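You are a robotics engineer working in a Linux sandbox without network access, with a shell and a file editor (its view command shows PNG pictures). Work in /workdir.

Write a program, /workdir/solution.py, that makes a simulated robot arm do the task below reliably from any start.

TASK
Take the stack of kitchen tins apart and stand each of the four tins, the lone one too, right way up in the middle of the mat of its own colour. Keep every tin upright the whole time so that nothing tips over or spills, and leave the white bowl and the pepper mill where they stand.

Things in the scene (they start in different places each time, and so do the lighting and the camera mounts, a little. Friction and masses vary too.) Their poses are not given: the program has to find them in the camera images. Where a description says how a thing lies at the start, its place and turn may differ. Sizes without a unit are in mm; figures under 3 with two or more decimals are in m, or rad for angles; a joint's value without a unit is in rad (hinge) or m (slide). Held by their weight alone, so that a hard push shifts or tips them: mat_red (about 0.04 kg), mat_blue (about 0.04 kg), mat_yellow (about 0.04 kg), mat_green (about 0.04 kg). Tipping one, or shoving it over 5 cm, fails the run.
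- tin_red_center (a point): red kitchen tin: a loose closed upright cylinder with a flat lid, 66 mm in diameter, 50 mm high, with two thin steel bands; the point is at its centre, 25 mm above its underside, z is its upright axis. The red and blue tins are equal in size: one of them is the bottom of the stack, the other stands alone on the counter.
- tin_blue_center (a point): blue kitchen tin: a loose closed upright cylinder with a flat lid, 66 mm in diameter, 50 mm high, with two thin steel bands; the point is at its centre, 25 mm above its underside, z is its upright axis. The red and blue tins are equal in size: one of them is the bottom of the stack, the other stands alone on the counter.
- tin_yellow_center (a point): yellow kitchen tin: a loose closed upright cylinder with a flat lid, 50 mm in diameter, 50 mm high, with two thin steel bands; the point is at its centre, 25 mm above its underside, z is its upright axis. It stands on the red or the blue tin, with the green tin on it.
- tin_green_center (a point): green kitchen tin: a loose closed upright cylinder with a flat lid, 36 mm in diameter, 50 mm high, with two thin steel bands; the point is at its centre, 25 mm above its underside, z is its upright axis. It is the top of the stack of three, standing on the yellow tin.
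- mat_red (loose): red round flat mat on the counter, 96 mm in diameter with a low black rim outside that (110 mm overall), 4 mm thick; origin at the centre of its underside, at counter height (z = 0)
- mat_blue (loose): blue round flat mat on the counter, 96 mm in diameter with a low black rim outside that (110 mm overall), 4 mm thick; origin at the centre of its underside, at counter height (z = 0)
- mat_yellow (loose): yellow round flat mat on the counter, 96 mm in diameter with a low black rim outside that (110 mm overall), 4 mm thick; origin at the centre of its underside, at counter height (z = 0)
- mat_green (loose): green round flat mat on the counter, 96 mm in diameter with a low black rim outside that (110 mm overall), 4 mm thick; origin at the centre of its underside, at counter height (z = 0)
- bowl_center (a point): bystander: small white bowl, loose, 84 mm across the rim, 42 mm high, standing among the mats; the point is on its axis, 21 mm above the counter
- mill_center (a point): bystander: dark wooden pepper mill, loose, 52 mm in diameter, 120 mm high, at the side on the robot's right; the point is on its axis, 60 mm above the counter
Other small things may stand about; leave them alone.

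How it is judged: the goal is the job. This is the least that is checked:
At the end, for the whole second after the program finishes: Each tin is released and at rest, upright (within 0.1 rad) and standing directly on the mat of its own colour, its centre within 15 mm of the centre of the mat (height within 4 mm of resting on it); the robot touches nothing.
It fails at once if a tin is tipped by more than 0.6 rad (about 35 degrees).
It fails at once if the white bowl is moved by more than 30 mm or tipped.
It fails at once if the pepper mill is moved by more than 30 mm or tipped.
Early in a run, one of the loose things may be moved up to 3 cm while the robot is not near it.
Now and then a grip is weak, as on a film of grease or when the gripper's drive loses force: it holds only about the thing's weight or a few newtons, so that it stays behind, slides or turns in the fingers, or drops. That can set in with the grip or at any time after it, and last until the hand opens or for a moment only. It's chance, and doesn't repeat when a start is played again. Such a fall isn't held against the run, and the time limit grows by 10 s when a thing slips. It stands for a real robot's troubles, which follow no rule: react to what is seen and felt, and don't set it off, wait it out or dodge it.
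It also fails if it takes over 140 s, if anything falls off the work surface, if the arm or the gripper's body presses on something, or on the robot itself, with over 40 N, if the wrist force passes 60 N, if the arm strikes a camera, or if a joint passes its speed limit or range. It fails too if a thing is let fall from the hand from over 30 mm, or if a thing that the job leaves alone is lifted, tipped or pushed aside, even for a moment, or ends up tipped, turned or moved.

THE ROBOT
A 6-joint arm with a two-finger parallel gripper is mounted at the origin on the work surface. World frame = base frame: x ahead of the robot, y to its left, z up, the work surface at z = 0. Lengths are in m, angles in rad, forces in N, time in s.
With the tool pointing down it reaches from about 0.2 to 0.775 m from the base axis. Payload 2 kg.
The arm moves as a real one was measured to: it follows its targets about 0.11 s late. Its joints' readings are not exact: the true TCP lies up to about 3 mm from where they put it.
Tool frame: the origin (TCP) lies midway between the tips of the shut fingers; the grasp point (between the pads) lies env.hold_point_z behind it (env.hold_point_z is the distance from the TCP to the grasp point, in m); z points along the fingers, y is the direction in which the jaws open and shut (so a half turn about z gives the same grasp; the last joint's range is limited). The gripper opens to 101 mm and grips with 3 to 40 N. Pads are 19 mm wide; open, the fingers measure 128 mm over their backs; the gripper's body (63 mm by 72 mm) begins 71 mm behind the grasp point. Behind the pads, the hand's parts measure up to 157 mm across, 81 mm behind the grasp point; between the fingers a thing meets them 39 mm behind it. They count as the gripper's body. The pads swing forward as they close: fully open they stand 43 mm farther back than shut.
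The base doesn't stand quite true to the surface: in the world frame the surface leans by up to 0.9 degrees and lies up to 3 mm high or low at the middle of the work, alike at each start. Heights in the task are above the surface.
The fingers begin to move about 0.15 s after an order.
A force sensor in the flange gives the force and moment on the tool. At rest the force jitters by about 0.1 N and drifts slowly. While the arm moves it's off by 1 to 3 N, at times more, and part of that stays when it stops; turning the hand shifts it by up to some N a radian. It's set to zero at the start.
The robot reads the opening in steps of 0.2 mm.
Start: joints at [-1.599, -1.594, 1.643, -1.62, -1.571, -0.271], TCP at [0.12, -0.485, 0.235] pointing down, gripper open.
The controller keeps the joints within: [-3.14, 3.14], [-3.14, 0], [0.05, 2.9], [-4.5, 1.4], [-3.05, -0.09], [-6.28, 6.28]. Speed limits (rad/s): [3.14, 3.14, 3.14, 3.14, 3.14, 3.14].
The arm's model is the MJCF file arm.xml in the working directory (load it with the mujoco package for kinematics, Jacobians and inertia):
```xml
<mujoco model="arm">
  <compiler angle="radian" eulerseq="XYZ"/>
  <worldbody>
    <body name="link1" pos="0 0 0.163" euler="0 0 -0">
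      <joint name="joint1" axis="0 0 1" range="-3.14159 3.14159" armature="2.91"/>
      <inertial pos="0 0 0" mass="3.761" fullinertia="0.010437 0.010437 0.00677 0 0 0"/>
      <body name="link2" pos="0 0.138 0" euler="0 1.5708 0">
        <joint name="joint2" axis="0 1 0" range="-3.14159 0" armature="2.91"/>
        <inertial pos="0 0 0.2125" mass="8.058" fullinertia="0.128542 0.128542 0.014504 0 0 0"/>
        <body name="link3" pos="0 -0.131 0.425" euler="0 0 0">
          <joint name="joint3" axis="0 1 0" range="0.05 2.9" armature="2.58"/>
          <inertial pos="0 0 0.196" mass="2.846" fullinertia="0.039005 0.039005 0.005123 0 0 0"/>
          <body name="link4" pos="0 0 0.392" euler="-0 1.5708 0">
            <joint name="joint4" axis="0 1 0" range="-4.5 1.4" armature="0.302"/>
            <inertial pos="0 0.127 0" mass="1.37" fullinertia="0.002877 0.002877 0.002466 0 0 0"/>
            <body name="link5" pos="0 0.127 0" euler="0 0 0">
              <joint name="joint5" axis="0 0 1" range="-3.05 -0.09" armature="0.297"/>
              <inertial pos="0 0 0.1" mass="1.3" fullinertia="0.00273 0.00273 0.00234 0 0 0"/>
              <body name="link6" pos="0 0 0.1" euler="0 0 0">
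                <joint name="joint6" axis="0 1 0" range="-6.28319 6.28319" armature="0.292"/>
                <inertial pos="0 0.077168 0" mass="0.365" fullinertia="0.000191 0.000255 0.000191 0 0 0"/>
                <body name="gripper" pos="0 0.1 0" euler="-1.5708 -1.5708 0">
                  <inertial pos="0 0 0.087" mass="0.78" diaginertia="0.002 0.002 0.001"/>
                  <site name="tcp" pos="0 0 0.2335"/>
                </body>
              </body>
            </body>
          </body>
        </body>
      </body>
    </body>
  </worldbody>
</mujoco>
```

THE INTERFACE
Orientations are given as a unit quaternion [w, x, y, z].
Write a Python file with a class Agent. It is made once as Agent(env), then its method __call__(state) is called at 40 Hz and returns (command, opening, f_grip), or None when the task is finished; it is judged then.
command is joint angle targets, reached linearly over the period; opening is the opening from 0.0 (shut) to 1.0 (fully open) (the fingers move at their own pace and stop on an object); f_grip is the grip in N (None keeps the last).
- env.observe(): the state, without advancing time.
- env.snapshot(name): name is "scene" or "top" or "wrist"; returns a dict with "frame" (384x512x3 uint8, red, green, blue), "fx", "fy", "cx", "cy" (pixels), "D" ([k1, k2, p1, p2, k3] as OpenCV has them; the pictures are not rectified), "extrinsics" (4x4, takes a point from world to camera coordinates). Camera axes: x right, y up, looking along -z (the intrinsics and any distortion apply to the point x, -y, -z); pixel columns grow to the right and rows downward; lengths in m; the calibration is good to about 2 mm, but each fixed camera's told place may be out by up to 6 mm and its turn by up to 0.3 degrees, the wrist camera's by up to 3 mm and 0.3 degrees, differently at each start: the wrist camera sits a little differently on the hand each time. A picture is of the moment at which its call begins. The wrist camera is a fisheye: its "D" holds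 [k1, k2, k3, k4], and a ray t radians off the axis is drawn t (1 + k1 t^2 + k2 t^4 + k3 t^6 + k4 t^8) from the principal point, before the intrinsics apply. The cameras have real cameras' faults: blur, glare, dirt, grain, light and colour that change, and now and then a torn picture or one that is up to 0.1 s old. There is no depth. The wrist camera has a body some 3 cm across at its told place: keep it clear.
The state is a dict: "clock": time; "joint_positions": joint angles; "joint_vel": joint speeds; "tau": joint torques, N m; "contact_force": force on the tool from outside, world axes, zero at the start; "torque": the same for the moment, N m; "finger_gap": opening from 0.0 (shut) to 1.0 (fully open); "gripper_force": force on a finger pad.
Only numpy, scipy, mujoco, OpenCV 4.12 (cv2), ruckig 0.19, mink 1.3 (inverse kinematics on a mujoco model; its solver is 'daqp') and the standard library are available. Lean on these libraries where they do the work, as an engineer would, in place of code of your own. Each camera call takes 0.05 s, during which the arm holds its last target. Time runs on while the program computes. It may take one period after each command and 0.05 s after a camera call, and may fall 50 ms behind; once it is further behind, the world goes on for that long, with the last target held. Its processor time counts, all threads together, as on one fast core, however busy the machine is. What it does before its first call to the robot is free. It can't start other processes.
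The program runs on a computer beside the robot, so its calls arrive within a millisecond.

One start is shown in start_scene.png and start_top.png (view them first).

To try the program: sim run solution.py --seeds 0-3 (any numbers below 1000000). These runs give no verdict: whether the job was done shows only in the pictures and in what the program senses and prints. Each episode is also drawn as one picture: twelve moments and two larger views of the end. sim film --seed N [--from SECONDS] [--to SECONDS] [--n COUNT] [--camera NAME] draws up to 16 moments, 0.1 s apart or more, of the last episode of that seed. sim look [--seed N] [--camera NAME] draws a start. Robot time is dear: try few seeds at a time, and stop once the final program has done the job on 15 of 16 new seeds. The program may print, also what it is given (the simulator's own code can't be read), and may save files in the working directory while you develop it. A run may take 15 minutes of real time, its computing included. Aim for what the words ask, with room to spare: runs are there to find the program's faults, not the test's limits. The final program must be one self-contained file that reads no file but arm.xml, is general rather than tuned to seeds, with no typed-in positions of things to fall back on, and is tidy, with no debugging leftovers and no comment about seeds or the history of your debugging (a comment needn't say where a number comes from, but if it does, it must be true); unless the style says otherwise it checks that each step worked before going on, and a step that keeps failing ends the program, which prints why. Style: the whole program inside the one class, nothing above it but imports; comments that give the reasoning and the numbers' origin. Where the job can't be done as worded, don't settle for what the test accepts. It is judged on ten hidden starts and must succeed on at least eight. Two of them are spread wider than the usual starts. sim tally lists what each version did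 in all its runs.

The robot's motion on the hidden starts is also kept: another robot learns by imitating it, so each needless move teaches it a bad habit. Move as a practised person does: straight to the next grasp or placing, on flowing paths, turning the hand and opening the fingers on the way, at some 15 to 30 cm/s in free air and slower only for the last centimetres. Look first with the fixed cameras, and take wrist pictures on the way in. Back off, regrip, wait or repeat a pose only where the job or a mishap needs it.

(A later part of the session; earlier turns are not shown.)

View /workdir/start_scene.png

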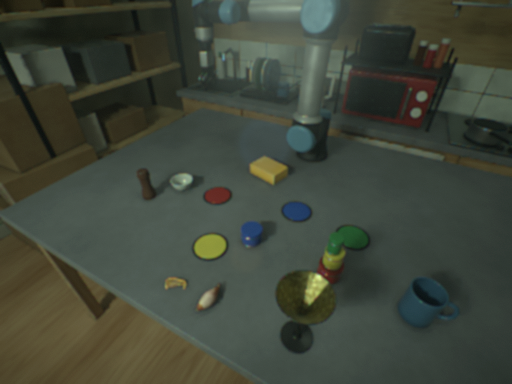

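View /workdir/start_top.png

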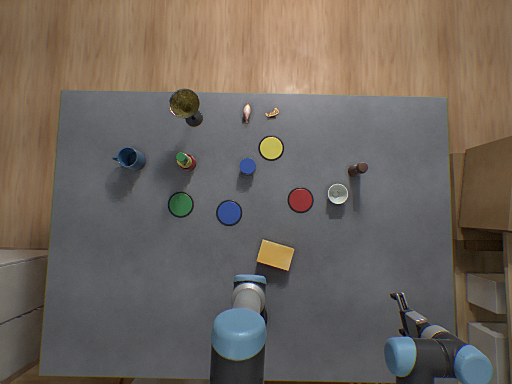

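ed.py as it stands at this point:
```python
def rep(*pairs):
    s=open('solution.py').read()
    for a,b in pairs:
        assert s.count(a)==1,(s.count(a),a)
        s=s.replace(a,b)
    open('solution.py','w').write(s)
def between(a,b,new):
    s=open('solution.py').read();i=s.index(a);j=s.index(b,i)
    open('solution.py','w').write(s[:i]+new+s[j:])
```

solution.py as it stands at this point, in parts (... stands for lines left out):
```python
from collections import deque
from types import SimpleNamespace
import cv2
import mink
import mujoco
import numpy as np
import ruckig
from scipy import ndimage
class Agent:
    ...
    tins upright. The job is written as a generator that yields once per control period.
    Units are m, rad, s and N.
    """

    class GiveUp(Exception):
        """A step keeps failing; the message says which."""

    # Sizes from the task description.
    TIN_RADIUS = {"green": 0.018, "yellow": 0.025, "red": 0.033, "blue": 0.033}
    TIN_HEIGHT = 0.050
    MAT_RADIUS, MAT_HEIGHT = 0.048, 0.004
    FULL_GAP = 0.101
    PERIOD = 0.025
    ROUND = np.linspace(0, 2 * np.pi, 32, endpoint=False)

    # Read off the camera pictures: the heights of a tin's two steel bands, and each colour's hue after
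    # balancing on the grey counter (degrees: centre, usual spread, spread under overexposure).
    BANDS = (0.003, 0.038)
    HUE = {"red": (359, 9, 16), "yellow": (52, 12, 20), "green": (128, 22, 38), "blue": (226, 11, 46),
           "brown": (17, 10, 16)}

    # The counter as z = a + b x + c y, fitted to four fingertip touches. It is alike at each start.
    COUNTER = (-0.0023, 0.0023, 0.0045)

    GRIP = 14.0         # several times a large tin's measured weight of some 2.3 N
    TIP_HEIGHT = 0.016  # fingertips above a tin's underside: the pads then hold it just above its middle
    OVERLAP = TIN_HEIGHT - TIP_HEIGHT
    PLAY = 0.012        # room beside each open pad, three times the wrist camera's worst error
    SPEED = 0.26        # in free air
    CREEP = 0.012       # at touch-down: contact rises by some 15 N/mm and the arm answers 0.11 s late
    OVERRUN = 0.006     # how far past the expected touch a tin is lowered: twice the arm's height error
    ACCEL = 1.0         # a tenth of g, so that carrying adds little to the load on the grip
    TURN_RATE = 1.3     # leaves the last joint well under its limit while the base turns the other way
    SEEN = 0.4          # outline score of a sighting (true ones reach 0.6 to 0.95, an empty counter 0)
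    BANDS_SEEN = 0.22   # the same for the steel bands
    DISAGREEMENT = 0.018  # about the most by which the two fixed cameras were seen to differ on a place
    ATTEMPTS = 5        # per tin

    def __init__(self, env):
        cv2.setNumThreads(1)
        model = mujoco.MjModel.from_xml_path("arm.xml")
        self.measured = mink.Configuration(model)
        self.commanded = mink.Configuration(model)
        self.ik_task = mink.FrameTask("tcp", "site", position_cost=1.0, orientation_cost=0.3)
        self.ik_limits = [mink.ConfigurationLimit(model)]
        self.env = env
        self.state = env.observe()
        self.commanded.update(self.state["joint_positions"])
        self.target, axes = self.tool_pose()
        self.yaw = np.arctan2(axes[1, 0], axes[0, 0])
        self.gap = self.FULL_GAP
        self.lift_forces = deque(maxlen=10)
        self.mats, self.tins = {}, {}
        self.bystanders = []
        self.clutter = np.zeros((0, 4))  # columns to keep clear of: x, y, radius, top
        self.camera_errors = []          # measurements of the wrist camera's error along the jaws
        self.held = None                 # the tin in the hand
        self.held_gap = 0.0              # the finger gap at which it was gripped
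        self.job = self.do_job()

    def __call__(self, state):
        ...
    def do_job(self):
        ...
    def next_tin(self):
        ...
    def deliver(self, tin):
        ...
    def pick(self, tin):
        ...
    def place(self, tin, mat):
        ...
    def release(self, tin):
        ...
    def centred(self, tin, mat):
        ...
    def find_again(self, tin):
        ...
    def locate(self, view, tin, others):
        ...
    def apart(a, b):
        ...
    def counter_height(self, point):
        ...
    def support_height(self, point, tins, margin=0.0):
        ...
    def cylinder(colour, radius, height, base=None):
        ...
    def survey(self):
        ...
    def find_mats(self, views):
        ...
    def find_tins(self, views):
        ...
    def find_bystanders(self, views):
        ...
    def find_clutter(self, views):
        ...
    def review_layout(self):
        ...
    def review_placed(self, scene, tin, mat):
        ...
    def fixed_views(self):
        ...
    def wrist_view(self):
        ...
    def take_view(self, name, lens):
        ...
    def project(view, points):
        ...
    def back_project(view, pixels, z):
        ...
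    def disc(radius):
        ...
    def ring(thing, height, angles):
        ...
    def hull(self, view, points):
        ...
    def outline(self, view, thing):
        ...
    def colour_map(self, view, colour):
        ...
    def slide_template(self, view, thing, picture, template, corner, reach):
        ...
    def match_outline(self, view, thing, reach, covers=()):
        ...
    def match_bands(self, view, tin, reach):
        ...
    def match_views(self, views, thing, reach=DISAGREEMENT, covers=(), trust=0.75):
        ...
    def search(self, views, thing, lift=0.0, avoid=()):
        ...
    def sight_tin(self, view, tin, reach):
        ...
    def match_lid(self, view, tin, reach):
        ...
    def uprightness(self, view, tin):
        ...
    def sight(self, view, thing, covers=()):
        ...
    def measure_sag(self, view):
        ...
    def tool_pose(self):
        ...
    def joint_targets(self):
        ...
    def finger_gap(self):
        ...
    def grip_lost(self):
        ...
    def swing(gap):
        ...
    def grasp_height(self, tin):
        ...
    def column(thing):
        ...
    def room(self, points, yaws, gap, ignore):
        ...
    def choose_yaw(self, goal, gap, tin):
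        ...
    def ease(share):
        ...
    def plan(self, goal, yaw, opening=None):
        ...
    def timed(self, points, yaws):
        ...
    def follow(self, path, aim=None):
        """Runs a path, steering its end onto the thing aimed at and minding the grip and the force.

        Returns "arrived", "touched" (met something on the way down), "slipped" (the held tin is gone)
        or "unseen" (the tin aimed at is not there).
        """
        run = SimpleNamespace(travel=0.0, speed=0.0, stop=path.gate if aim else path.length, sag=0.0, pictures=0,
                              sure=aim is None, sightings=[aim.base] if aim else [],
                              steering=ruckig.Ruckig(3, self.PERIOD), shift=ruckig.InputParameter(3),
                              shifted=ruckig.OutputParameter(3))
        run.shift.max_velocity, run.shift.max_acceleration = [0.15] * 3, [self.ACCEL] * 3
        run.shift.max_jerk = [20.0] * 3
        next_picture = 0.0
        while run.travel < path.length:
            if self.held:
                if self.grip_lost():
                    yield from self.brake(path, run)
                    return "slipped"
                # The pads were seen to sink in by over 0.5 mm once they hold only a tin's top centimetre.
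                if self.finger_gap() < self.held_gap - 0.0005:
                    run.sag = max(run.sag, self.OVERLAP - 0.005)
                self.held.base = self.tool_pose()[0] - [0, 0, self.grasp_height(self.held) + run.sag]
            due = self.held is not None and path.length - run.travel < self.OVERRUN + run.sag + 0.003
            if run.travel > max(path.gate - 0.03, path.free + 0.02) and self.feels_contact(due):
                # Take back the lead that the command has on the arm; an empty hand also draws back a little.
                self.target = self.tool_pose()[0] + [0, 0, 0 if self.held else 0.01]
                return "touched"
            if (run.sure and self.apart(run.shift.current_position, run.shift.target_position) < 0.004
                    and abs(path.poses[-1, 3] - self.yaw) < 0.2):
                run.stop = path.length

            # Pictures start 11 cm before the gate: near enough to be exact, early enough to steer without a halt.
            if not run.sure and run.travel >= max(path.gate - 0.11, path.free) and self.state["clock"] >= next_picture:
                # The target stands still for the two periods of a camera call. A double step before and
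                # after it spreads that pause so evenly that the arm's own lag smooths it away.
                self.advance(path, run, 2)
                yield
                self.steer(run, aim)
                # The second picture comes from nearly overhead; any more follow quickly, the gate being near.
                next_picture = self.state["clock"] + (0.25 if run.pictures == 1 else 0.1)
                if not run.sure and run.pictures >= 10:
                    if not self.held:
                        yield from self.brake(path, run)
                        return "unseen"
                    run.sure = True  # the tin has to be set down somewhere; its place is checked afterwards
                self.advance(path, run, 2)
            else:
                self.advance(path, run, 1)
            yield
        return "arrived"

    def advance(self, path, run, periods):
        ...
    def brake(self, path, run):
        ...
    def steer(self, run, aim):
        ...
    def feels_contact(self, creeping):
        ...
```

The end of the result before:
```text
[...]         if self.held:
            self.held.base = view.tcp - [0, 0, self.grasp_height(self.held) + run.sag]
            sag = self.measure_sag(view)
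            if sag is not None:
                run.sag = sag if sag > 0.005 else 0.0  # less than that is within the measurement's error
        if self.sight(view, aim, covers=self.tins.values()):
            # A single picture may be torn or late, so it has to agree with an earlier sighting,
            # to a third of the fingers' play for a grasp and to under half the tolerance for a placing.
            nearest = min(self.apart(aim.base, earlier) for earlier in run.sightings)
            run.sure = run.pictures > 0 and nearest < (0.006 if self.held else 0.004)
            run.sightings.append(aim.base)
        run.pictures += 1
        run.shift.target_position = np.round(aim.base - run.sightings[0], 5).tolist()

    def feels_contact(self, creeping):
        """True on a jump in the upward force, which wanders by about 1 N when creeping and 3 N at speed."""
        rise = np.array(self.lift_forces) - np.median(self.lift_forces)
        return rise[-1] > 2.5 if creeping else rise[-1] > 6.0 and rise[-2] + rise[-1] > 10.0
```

```bash
cd /workdir; python - <<'E'
from ed import *
between('    GRIP = 14.0','    def __init__','''    GRIP = 14.0           # several times a large tin's measured weight of 2 to 3 N
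    TIP_HEIGHT = 0.016    # fingertips above a tin's underside: the pads then hold it just above its middle
    PLAY = 0.012          # room beside each open pad, about three times the wrist camera's stated error
    SPEED = 0.26          # in free air
    CREEP = 0.012         # at touch-down: contact rises by some 15 N/mm and the arm answers 0.11 s late
    OVERRUN = 0.006       # how far past the expected touch a tin is lowered: twice the arm's height error
    ACCEL = 1.0           # a tenth of g, so that carrying adds little to the load on the grip
    TURN_RATE = 1.3       # leaves the last joint under its limit while the base turns the other way
    SEEN = 0.4            # outline score of a sighting (clear ones reach 0.6 to 1, the empty counter 0)
    BANDS_SEEN = 0.22     # the same for the steel bands (0.3 to 0.9 from close by)
    DISAGREEMENT = 0.018  # about the most by which the two fixed cameras were seen to differ on a place
    ATTEMPTS = 5          # per tin
    OVERLAP = TIN_HEIGHT - TIP_HEIGHT  # how far a tin can slide before it leaves the pads

''')
rep(('''        self.ik_limits = [mink.ConfigurationLimit(model)]
''','''        # Two solver steps of at most 0.036 rad a period keep every joint under 2.9 of its 3.14 rad/s.
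        self.ik_limits = [mink.ConfigurationLimit(model),
                          mink.VelocityLimit(model, {model.joint(i).name: 0.036 for i in range(model.njnt)})]
'''),
('# Sizes from the task description.','# From the task description.'),
('''    ROUND = np.linspace(0, 2 * np.pi, 32, endpoint=False)
''','''
    ROUND = np.linspace(0, 2 * np.pi, 32, endpoint=False)  # angles at which circles are drawn
'''),
("so evenly that the arm's own lag smooths it away","evenly, and the arm's own lag smooths most of it away"))
E
sim run solution.py --seeds 100-107 | grep -v printed
```

```text
seed 100: ran (24.44 s, 0.22 s of it while the program computed)
  peaks (forces smoothed over 0.04 s; joint_speed as a share of its limit): {'wrist_N': 19.37, 'joint_speed': 0.3}
    All four tins stand on their mats.
seed 101: ran (23.85 s, 0.23 s of it while the program computed)
  peaks (forces smoothed over 0.04 s; joint_speed as a share of its limit): {'wrist_N': 10.7, 'joint_speed': 0.33}
    All four tins stand on their mats.
seed 102: ran (23.94 s, 0.24 s of it while the program computed)
  peaks (forces smoothed over 0.04 s; joint_speed as a share of its limit): {'wrist_N': 13.36, 'joint_speed': 0.3}
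    All four tins stand on their mats.
seed 103: ran (31.56 s, 0.21 s of it while the program computed)
  peaks (forces smoothed over 0.04 s; joint_speed as a share of its limit): {'wrist_N': 11.23, 'joint_speed': 0.36}
    All four tins stand on their mats.
seed 104: ran (27.2 s, 0.28 s of it while the program computed)
  peaks (forces smoothed over 0.04 s; joint_speed as a share of its limit): {'wrist_N': 11.73, 'joint_speed': 0.23}
    All four tins stand on their mats.
seed 105: ran (21.07 s, 0.25 s of it while the program computed)
  peaks (forces smoothed over 0.04 s; joint_speed as a share of its limit): {'wrist_N': 12.98, 'joint_speed': 0.24}
    All four tins stand on their mats.
seed 106: ran (22.67 s, 0.27 s of it while the program computed)
  peaks (forces smoothed over 0.04 s; joint_speed as a share of its limit): {'wrist_N': 10.63, 'joint_speed': 0.54}
    All four tins stand on their mats.
seed 107: ran (23.63 s, 0.18 s of it while the program computed)
  peaks (forces smoothed over 0.04 s; joint_speed as a share of its limit): {'wrist_N': 12.51, 'joint_speed': 0.21}
    All four tins stand on their mats.
seed 100 drawn, picture: /workdir/pics/film_44_100.png
seed 101 drawn, picture: /workdir/pics/film_44_101.png
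seed 102 drawn, picture: /workdir/pics/film_44_102.png
seed 103 drawn, picture: /workdir/pics/film_44_103.png
seed 104 drawn, picture: /workdir/pics/film_44_104.png
seed 105 drawn, picture: /workdir/pics/film_44_105.png
seed 106 drawn, picture: /workdir/pics/film_44_106.png
seed 107 drawn, picture: /workdir/pics/film_44_107.png
8 run
```

```bash
cd /workdir; cat > ends.py <<'E'
import sys,glob,cv2,numpy as np
T=[]
for s in sys.argv[1:]:
    im=cv2.imread(sorted(glob.glob(f'pics/film_*_{s}.png'))[-1])
    a=cv2.resize(im[60:200,60:280],(440,280),interpolation=2);b=cv2.resize(im[510:650,960:1180],(440,280),interpolation=2)
    T.append(np.hstack([a,b,cv2.resize(im[780:1020,720:1080],(420,280),interpolation=2),cv2.resize(im[675:1025,100:500],(320,280))]))
cv2.imwrite('m.png',np.vstack(T[:4]));cv2.imwrite('m2.png',np.vstack(T[4:]))
E
python ends.py $(seq 100 107)
```

View /workdir/m.png

View /workdir/m2.png

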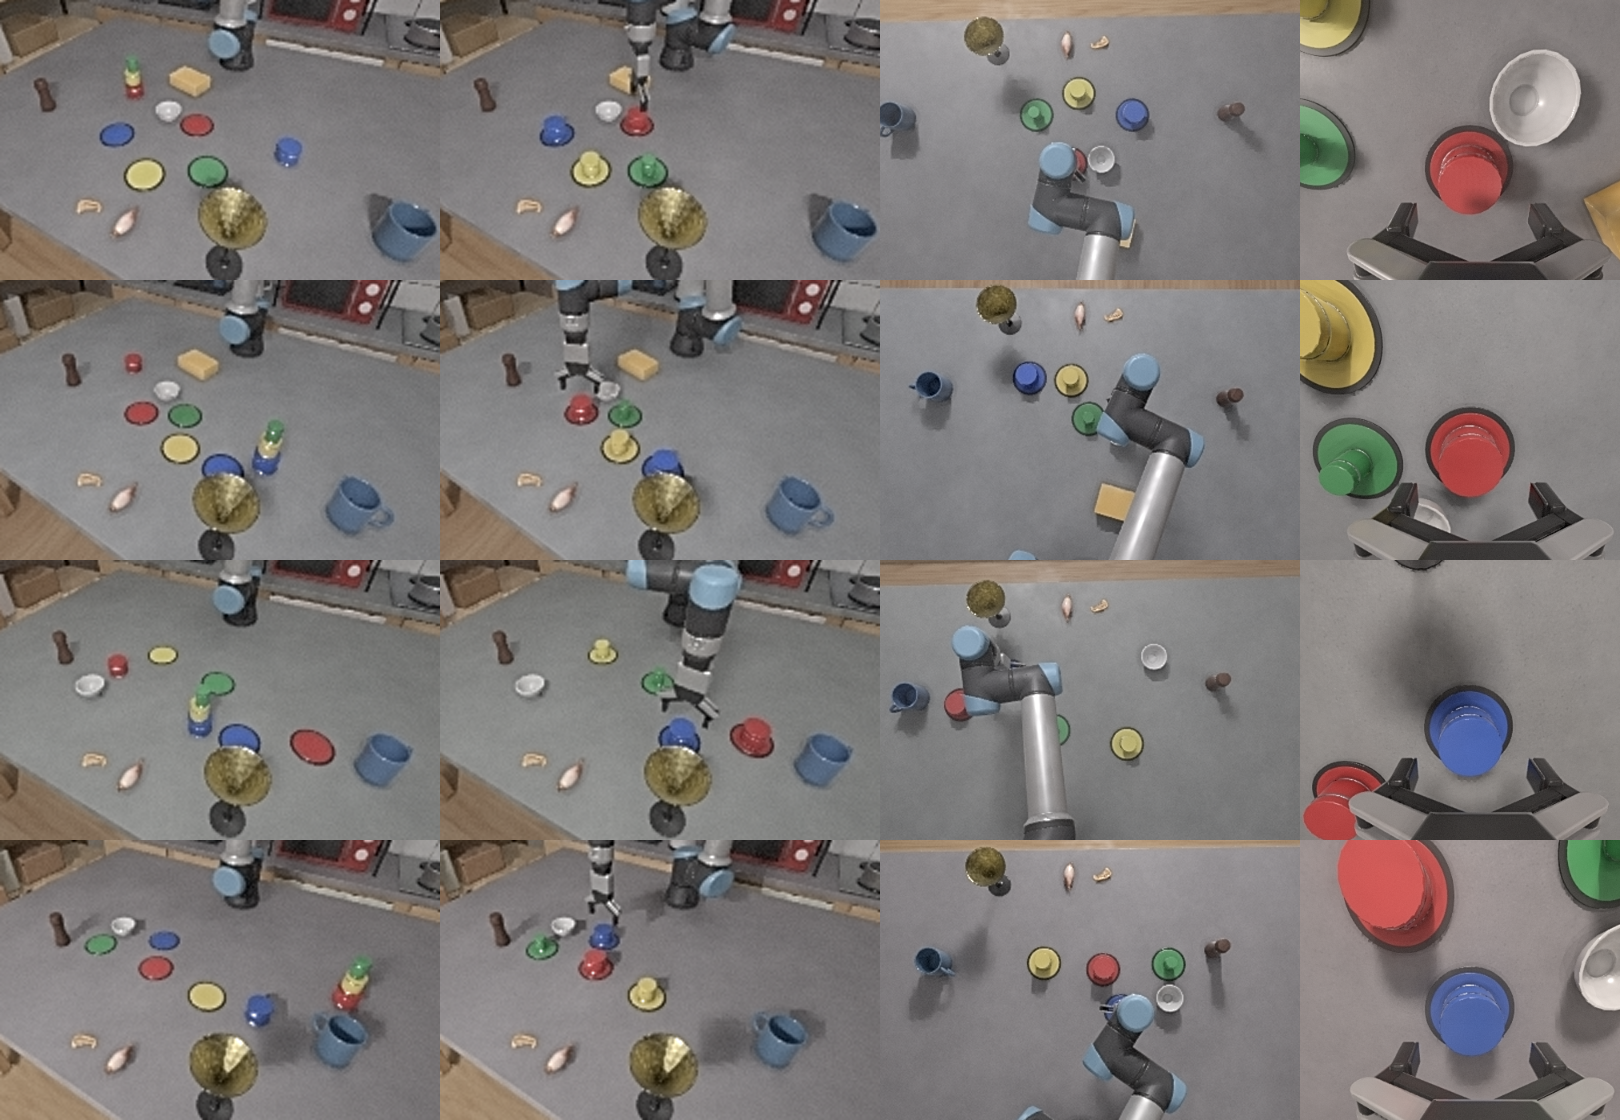

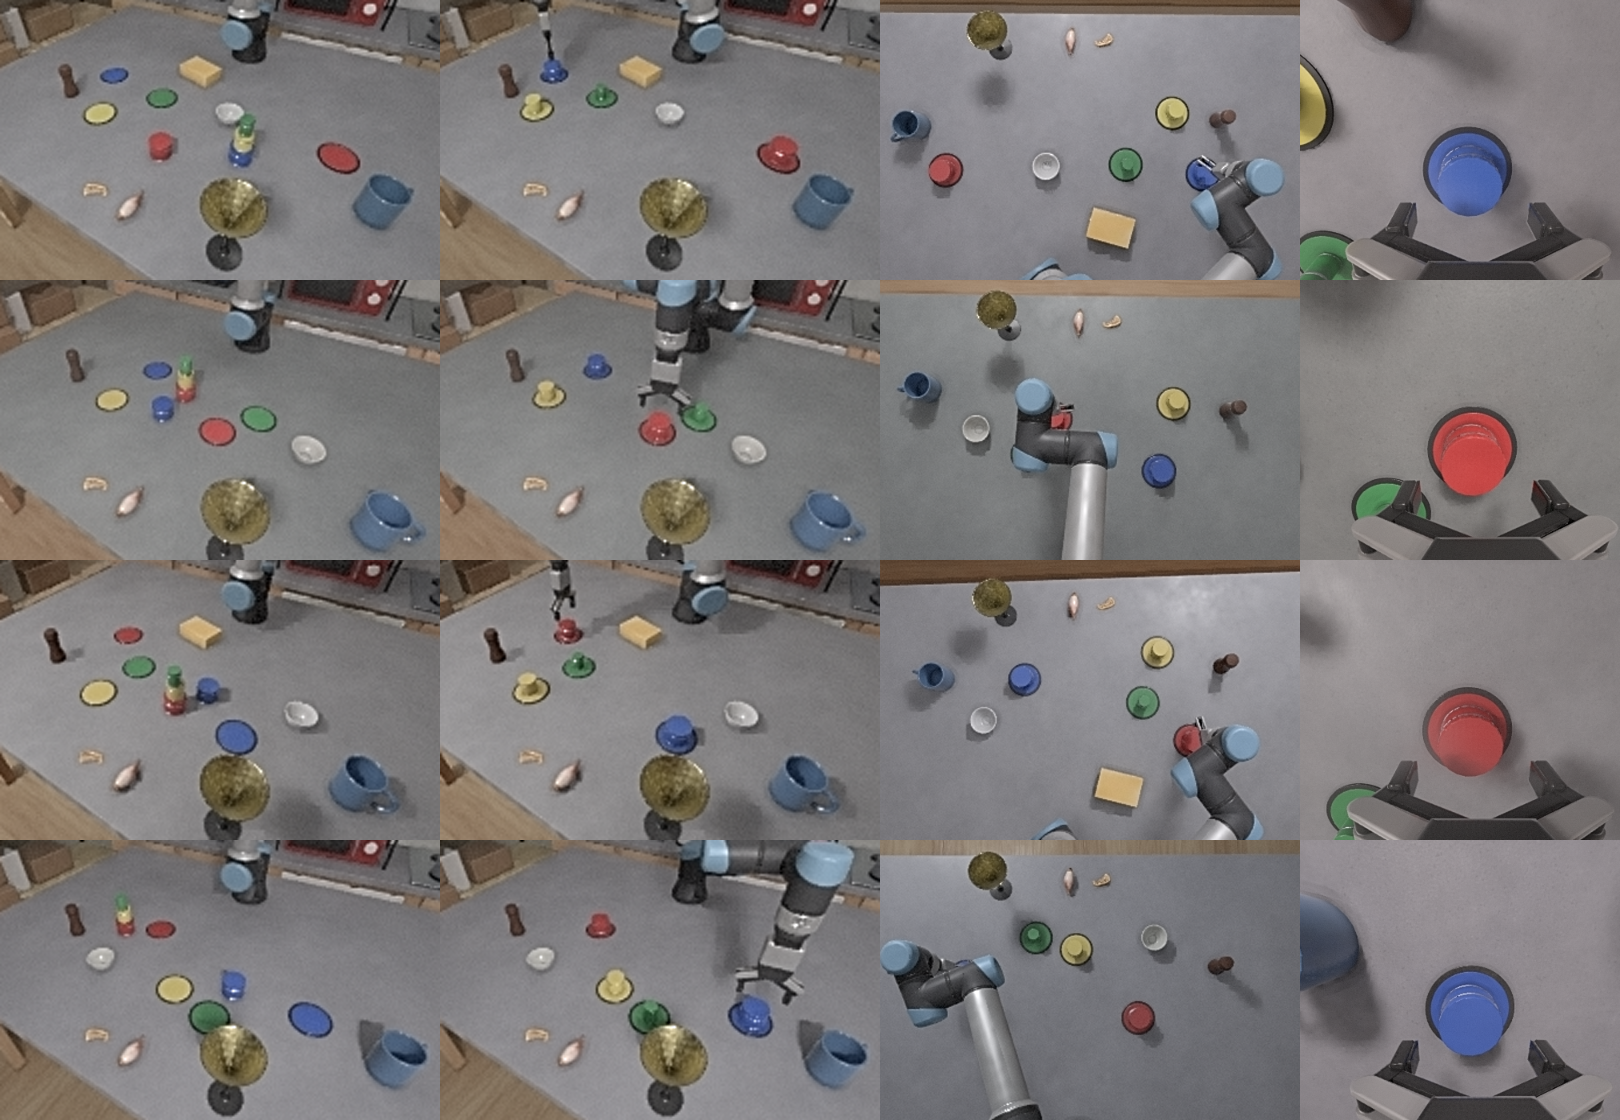

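```bash
cd /workdir; sim run solution.py --seeds 108-115 | grep -v -e printed -e drawn; python ends.py $(seq 108 115); sim tally
```

View /workdir/m.png

View /workdir/m2.png

```text
seed 108: ran (21.61 s, 0.26 s of it while the program computed)
  peaks (forces smoothed over 0.04 s; joint_speed as a share of its limit): {'wrist_N': 10.39, 'joint_speed': 0.32}
    All four tins stand on their mats.
seed 109: ran (25.41 s, 0.21 s of it while the program computed)
  peaks (forces smoothed over 0.04 s; joint_speed as a share of its limit): {'wrist_N': 14.97, 'joint_speed': 0.24}
    All four tins stand on their mats.
seed 110: ran (25.25 s, 0.17 s of it while the program computed)
  peaks (forces smoothed over 0.04 s; joint_speed as a share of its limit): {'wrist_N': 11.16, 'joint_speed': 0.36}
    All four tins stand on their mats.
seed 111: ran (26.57 s, 0.25 s of it while the program computed)
  peaks (forces smoothed over 0.04 s; joint_speed as a share of its limit): {'wrist_N': 7.81, 'joint_speed': 0.31}
    All four tins stand on their mats.
seed 112: ran (23.34 s, 0.19 s of it while the program computed)
  peaks (forces smoothed over 0.04 s; joint_speed as a share of its limit): {'wrist_N': 10.34, 'joint_speed': 0.25}
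    All four tins stand on their mats.
seed 113: ran (22.08 s, 0.16 s of it while the program computed)
  peaks (forces smoothed over 0.04 s; joint_speed as a share of its limit): {'wrist_N': 15.58, 'joint_speed': 0.31}
    All four tins stand on their mats.
seed 114: ran (22.53 s, 0.23 s of it while the program computed)
  peaks (forces smoothed over 0.04 s; joint_speed as a share of its limit): {'wrist_N': 11.51, 'joint_speed': 0.25}
    All four tins stand on their mats.
seed 115: ran (24.71 s, 0.18 s of it while the program computed)
  peaks (forces smoothed over 0.04 s; joint_speed as a share of its limit): {'wrist_N': 13.97, 'joint_speed': 0.31}
    All four tins stand on their mats.
8 run
versions 1-1: 12 runs
version 2, probe.py: 1 runs, on seeds 2; peak wrist force 40 N, highest fall 0 mm, largest shift of a thing to be left alone 0 mm
version 3, dbg.py: 2 runs, on seeds 0-1; peak wrist force 13 N, highest fall 0 mm, largest shift of a thing to be left alone 0 mm
version 4, dbg.py: 6 runs, on seeds 0-5; peak wrist force 14 N, highest fall 0 mm, largest shift of a thing to be left alone 0 mm
version 5, inj.py: 1 runs, on seeds 6; peak wrist force 66 N, highest fall 52 mm, largest shift of a thing to be left alone 0 mm
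version 6, inj.py: 1 runs, on seeds 7; peak wrist force 45 N, highest fall 100 mm, largest shift of a thing to be left alone 0 mm
version 7, inj.py: 1 runs, on seeds 6; peak wrist force 5 N, highest fall 95 mm, largest shift of a thing to be left alone 0 mm
version 8, inj.py: 1 runs, on seeds 8; peak wrist force 5 N, highest fall 43 mm, largest shift of a thing to be left alone 0 mm
version 9, inj.py: 1 runs, on seeds 6; peak wrist force 11 N, highest fall 44 mm, largest shift of a thing to be left alone 9 mm
version 10, inj.py: 1 runs, on seeds 9; peak wrist force 7 N, highest fall 67 mm, largest shift of a thing to be left alone 0 mm
version 11, dbg.py: 8 runs, on seeds 10-17; peak wrist force 12 N, highest fall 0 mm, largest shift of a thing to be left alone 0 mm
version 12, inj.py: 1 runs, on seeds 13; peak wrist force 14 N, highest fall 0 mm, largest shift of a thing to be left alone 0 mm
version 13, solution.py as it stands: 16 runs, on seeds 100-115; peak wrist force 19 N, highest fall 0 mm, largest shift of a thing to be left alone 0 mm
```

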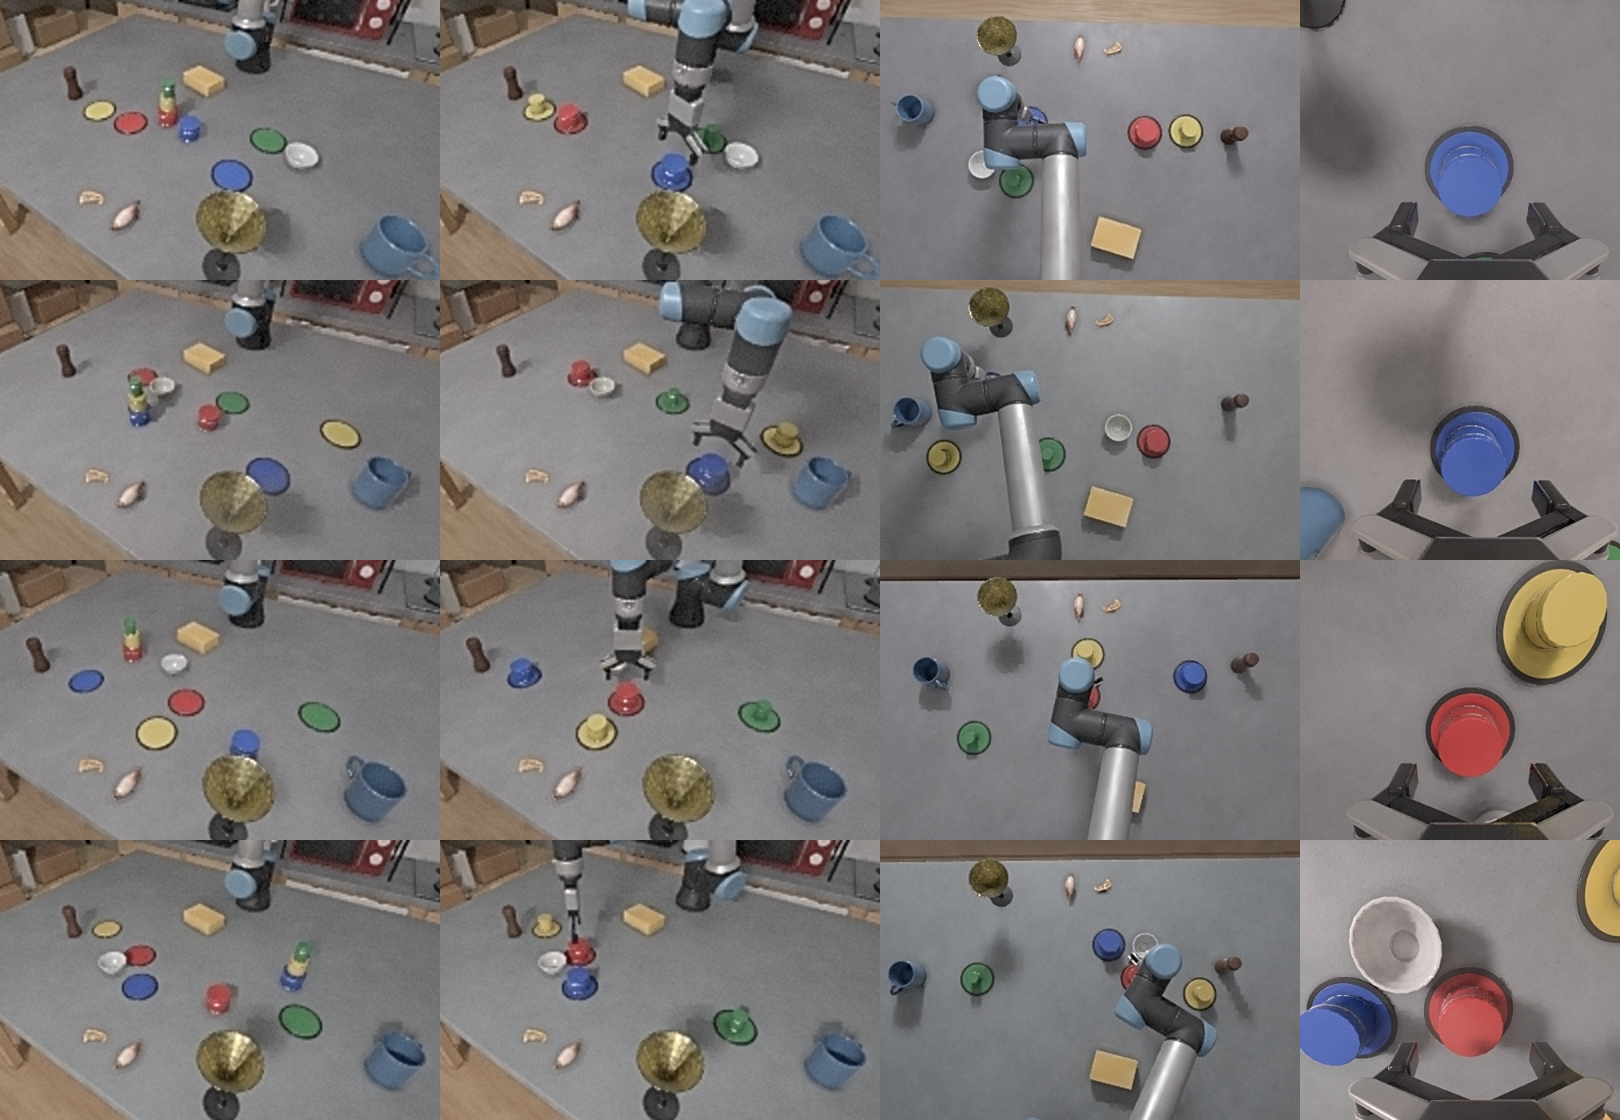

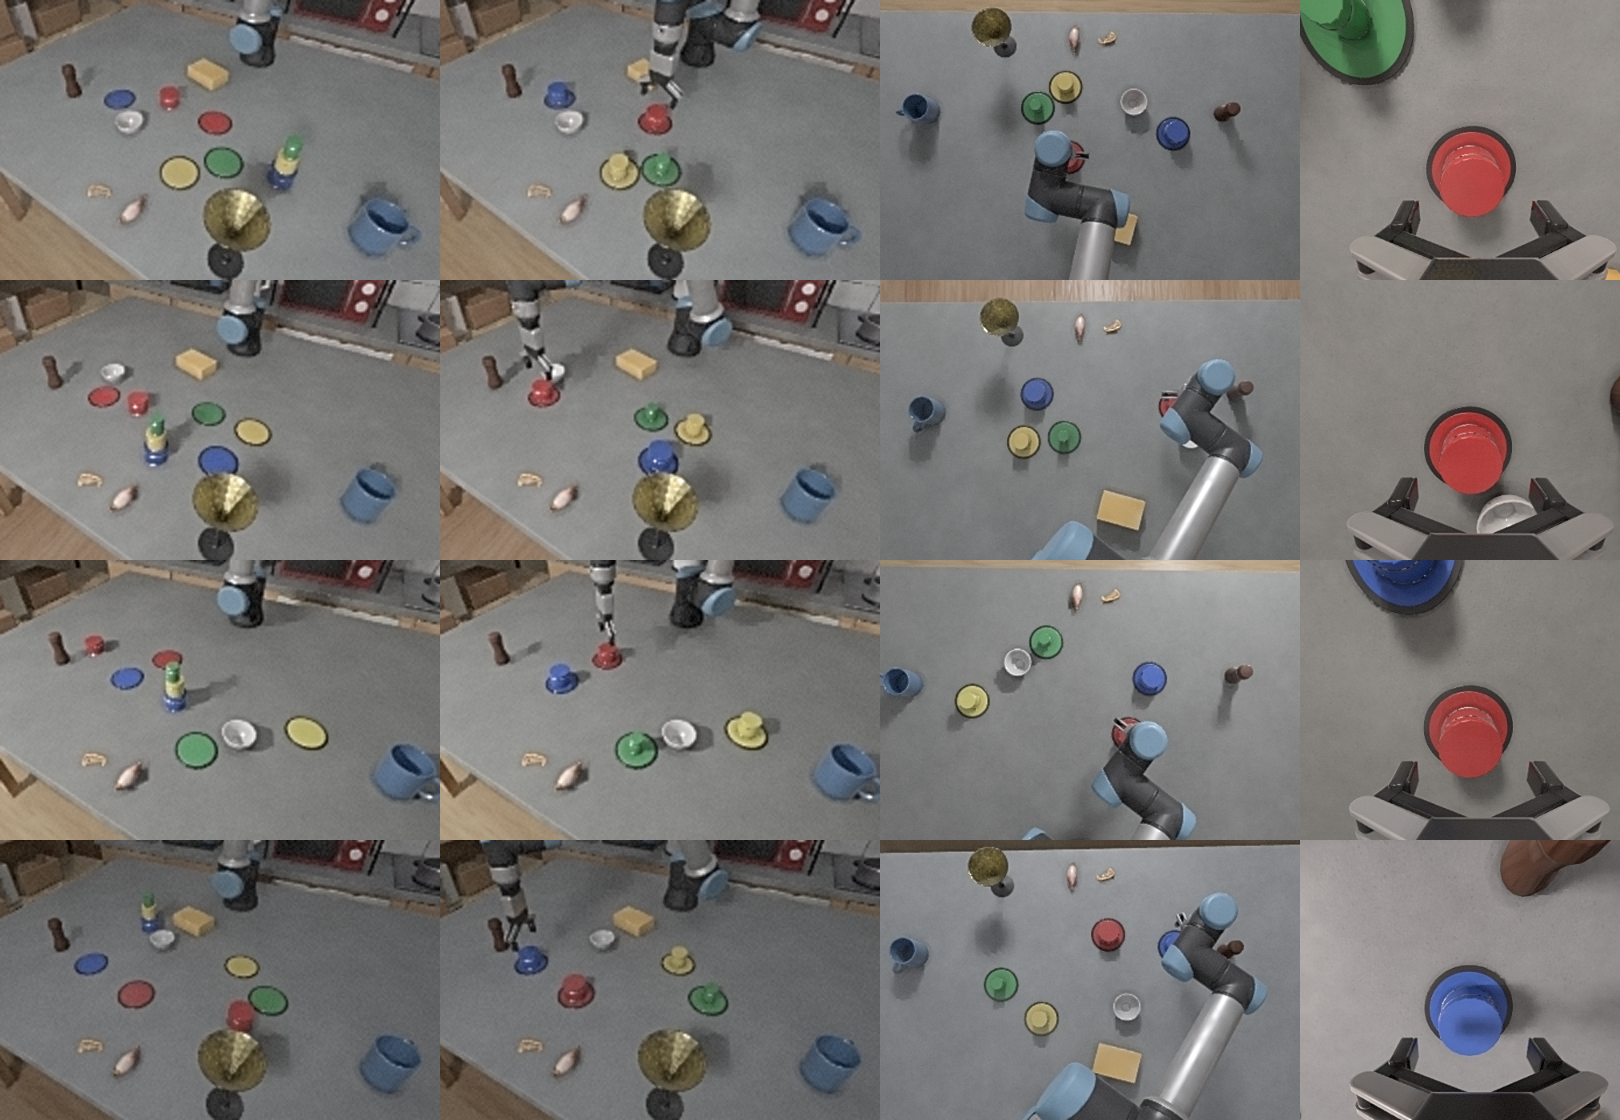

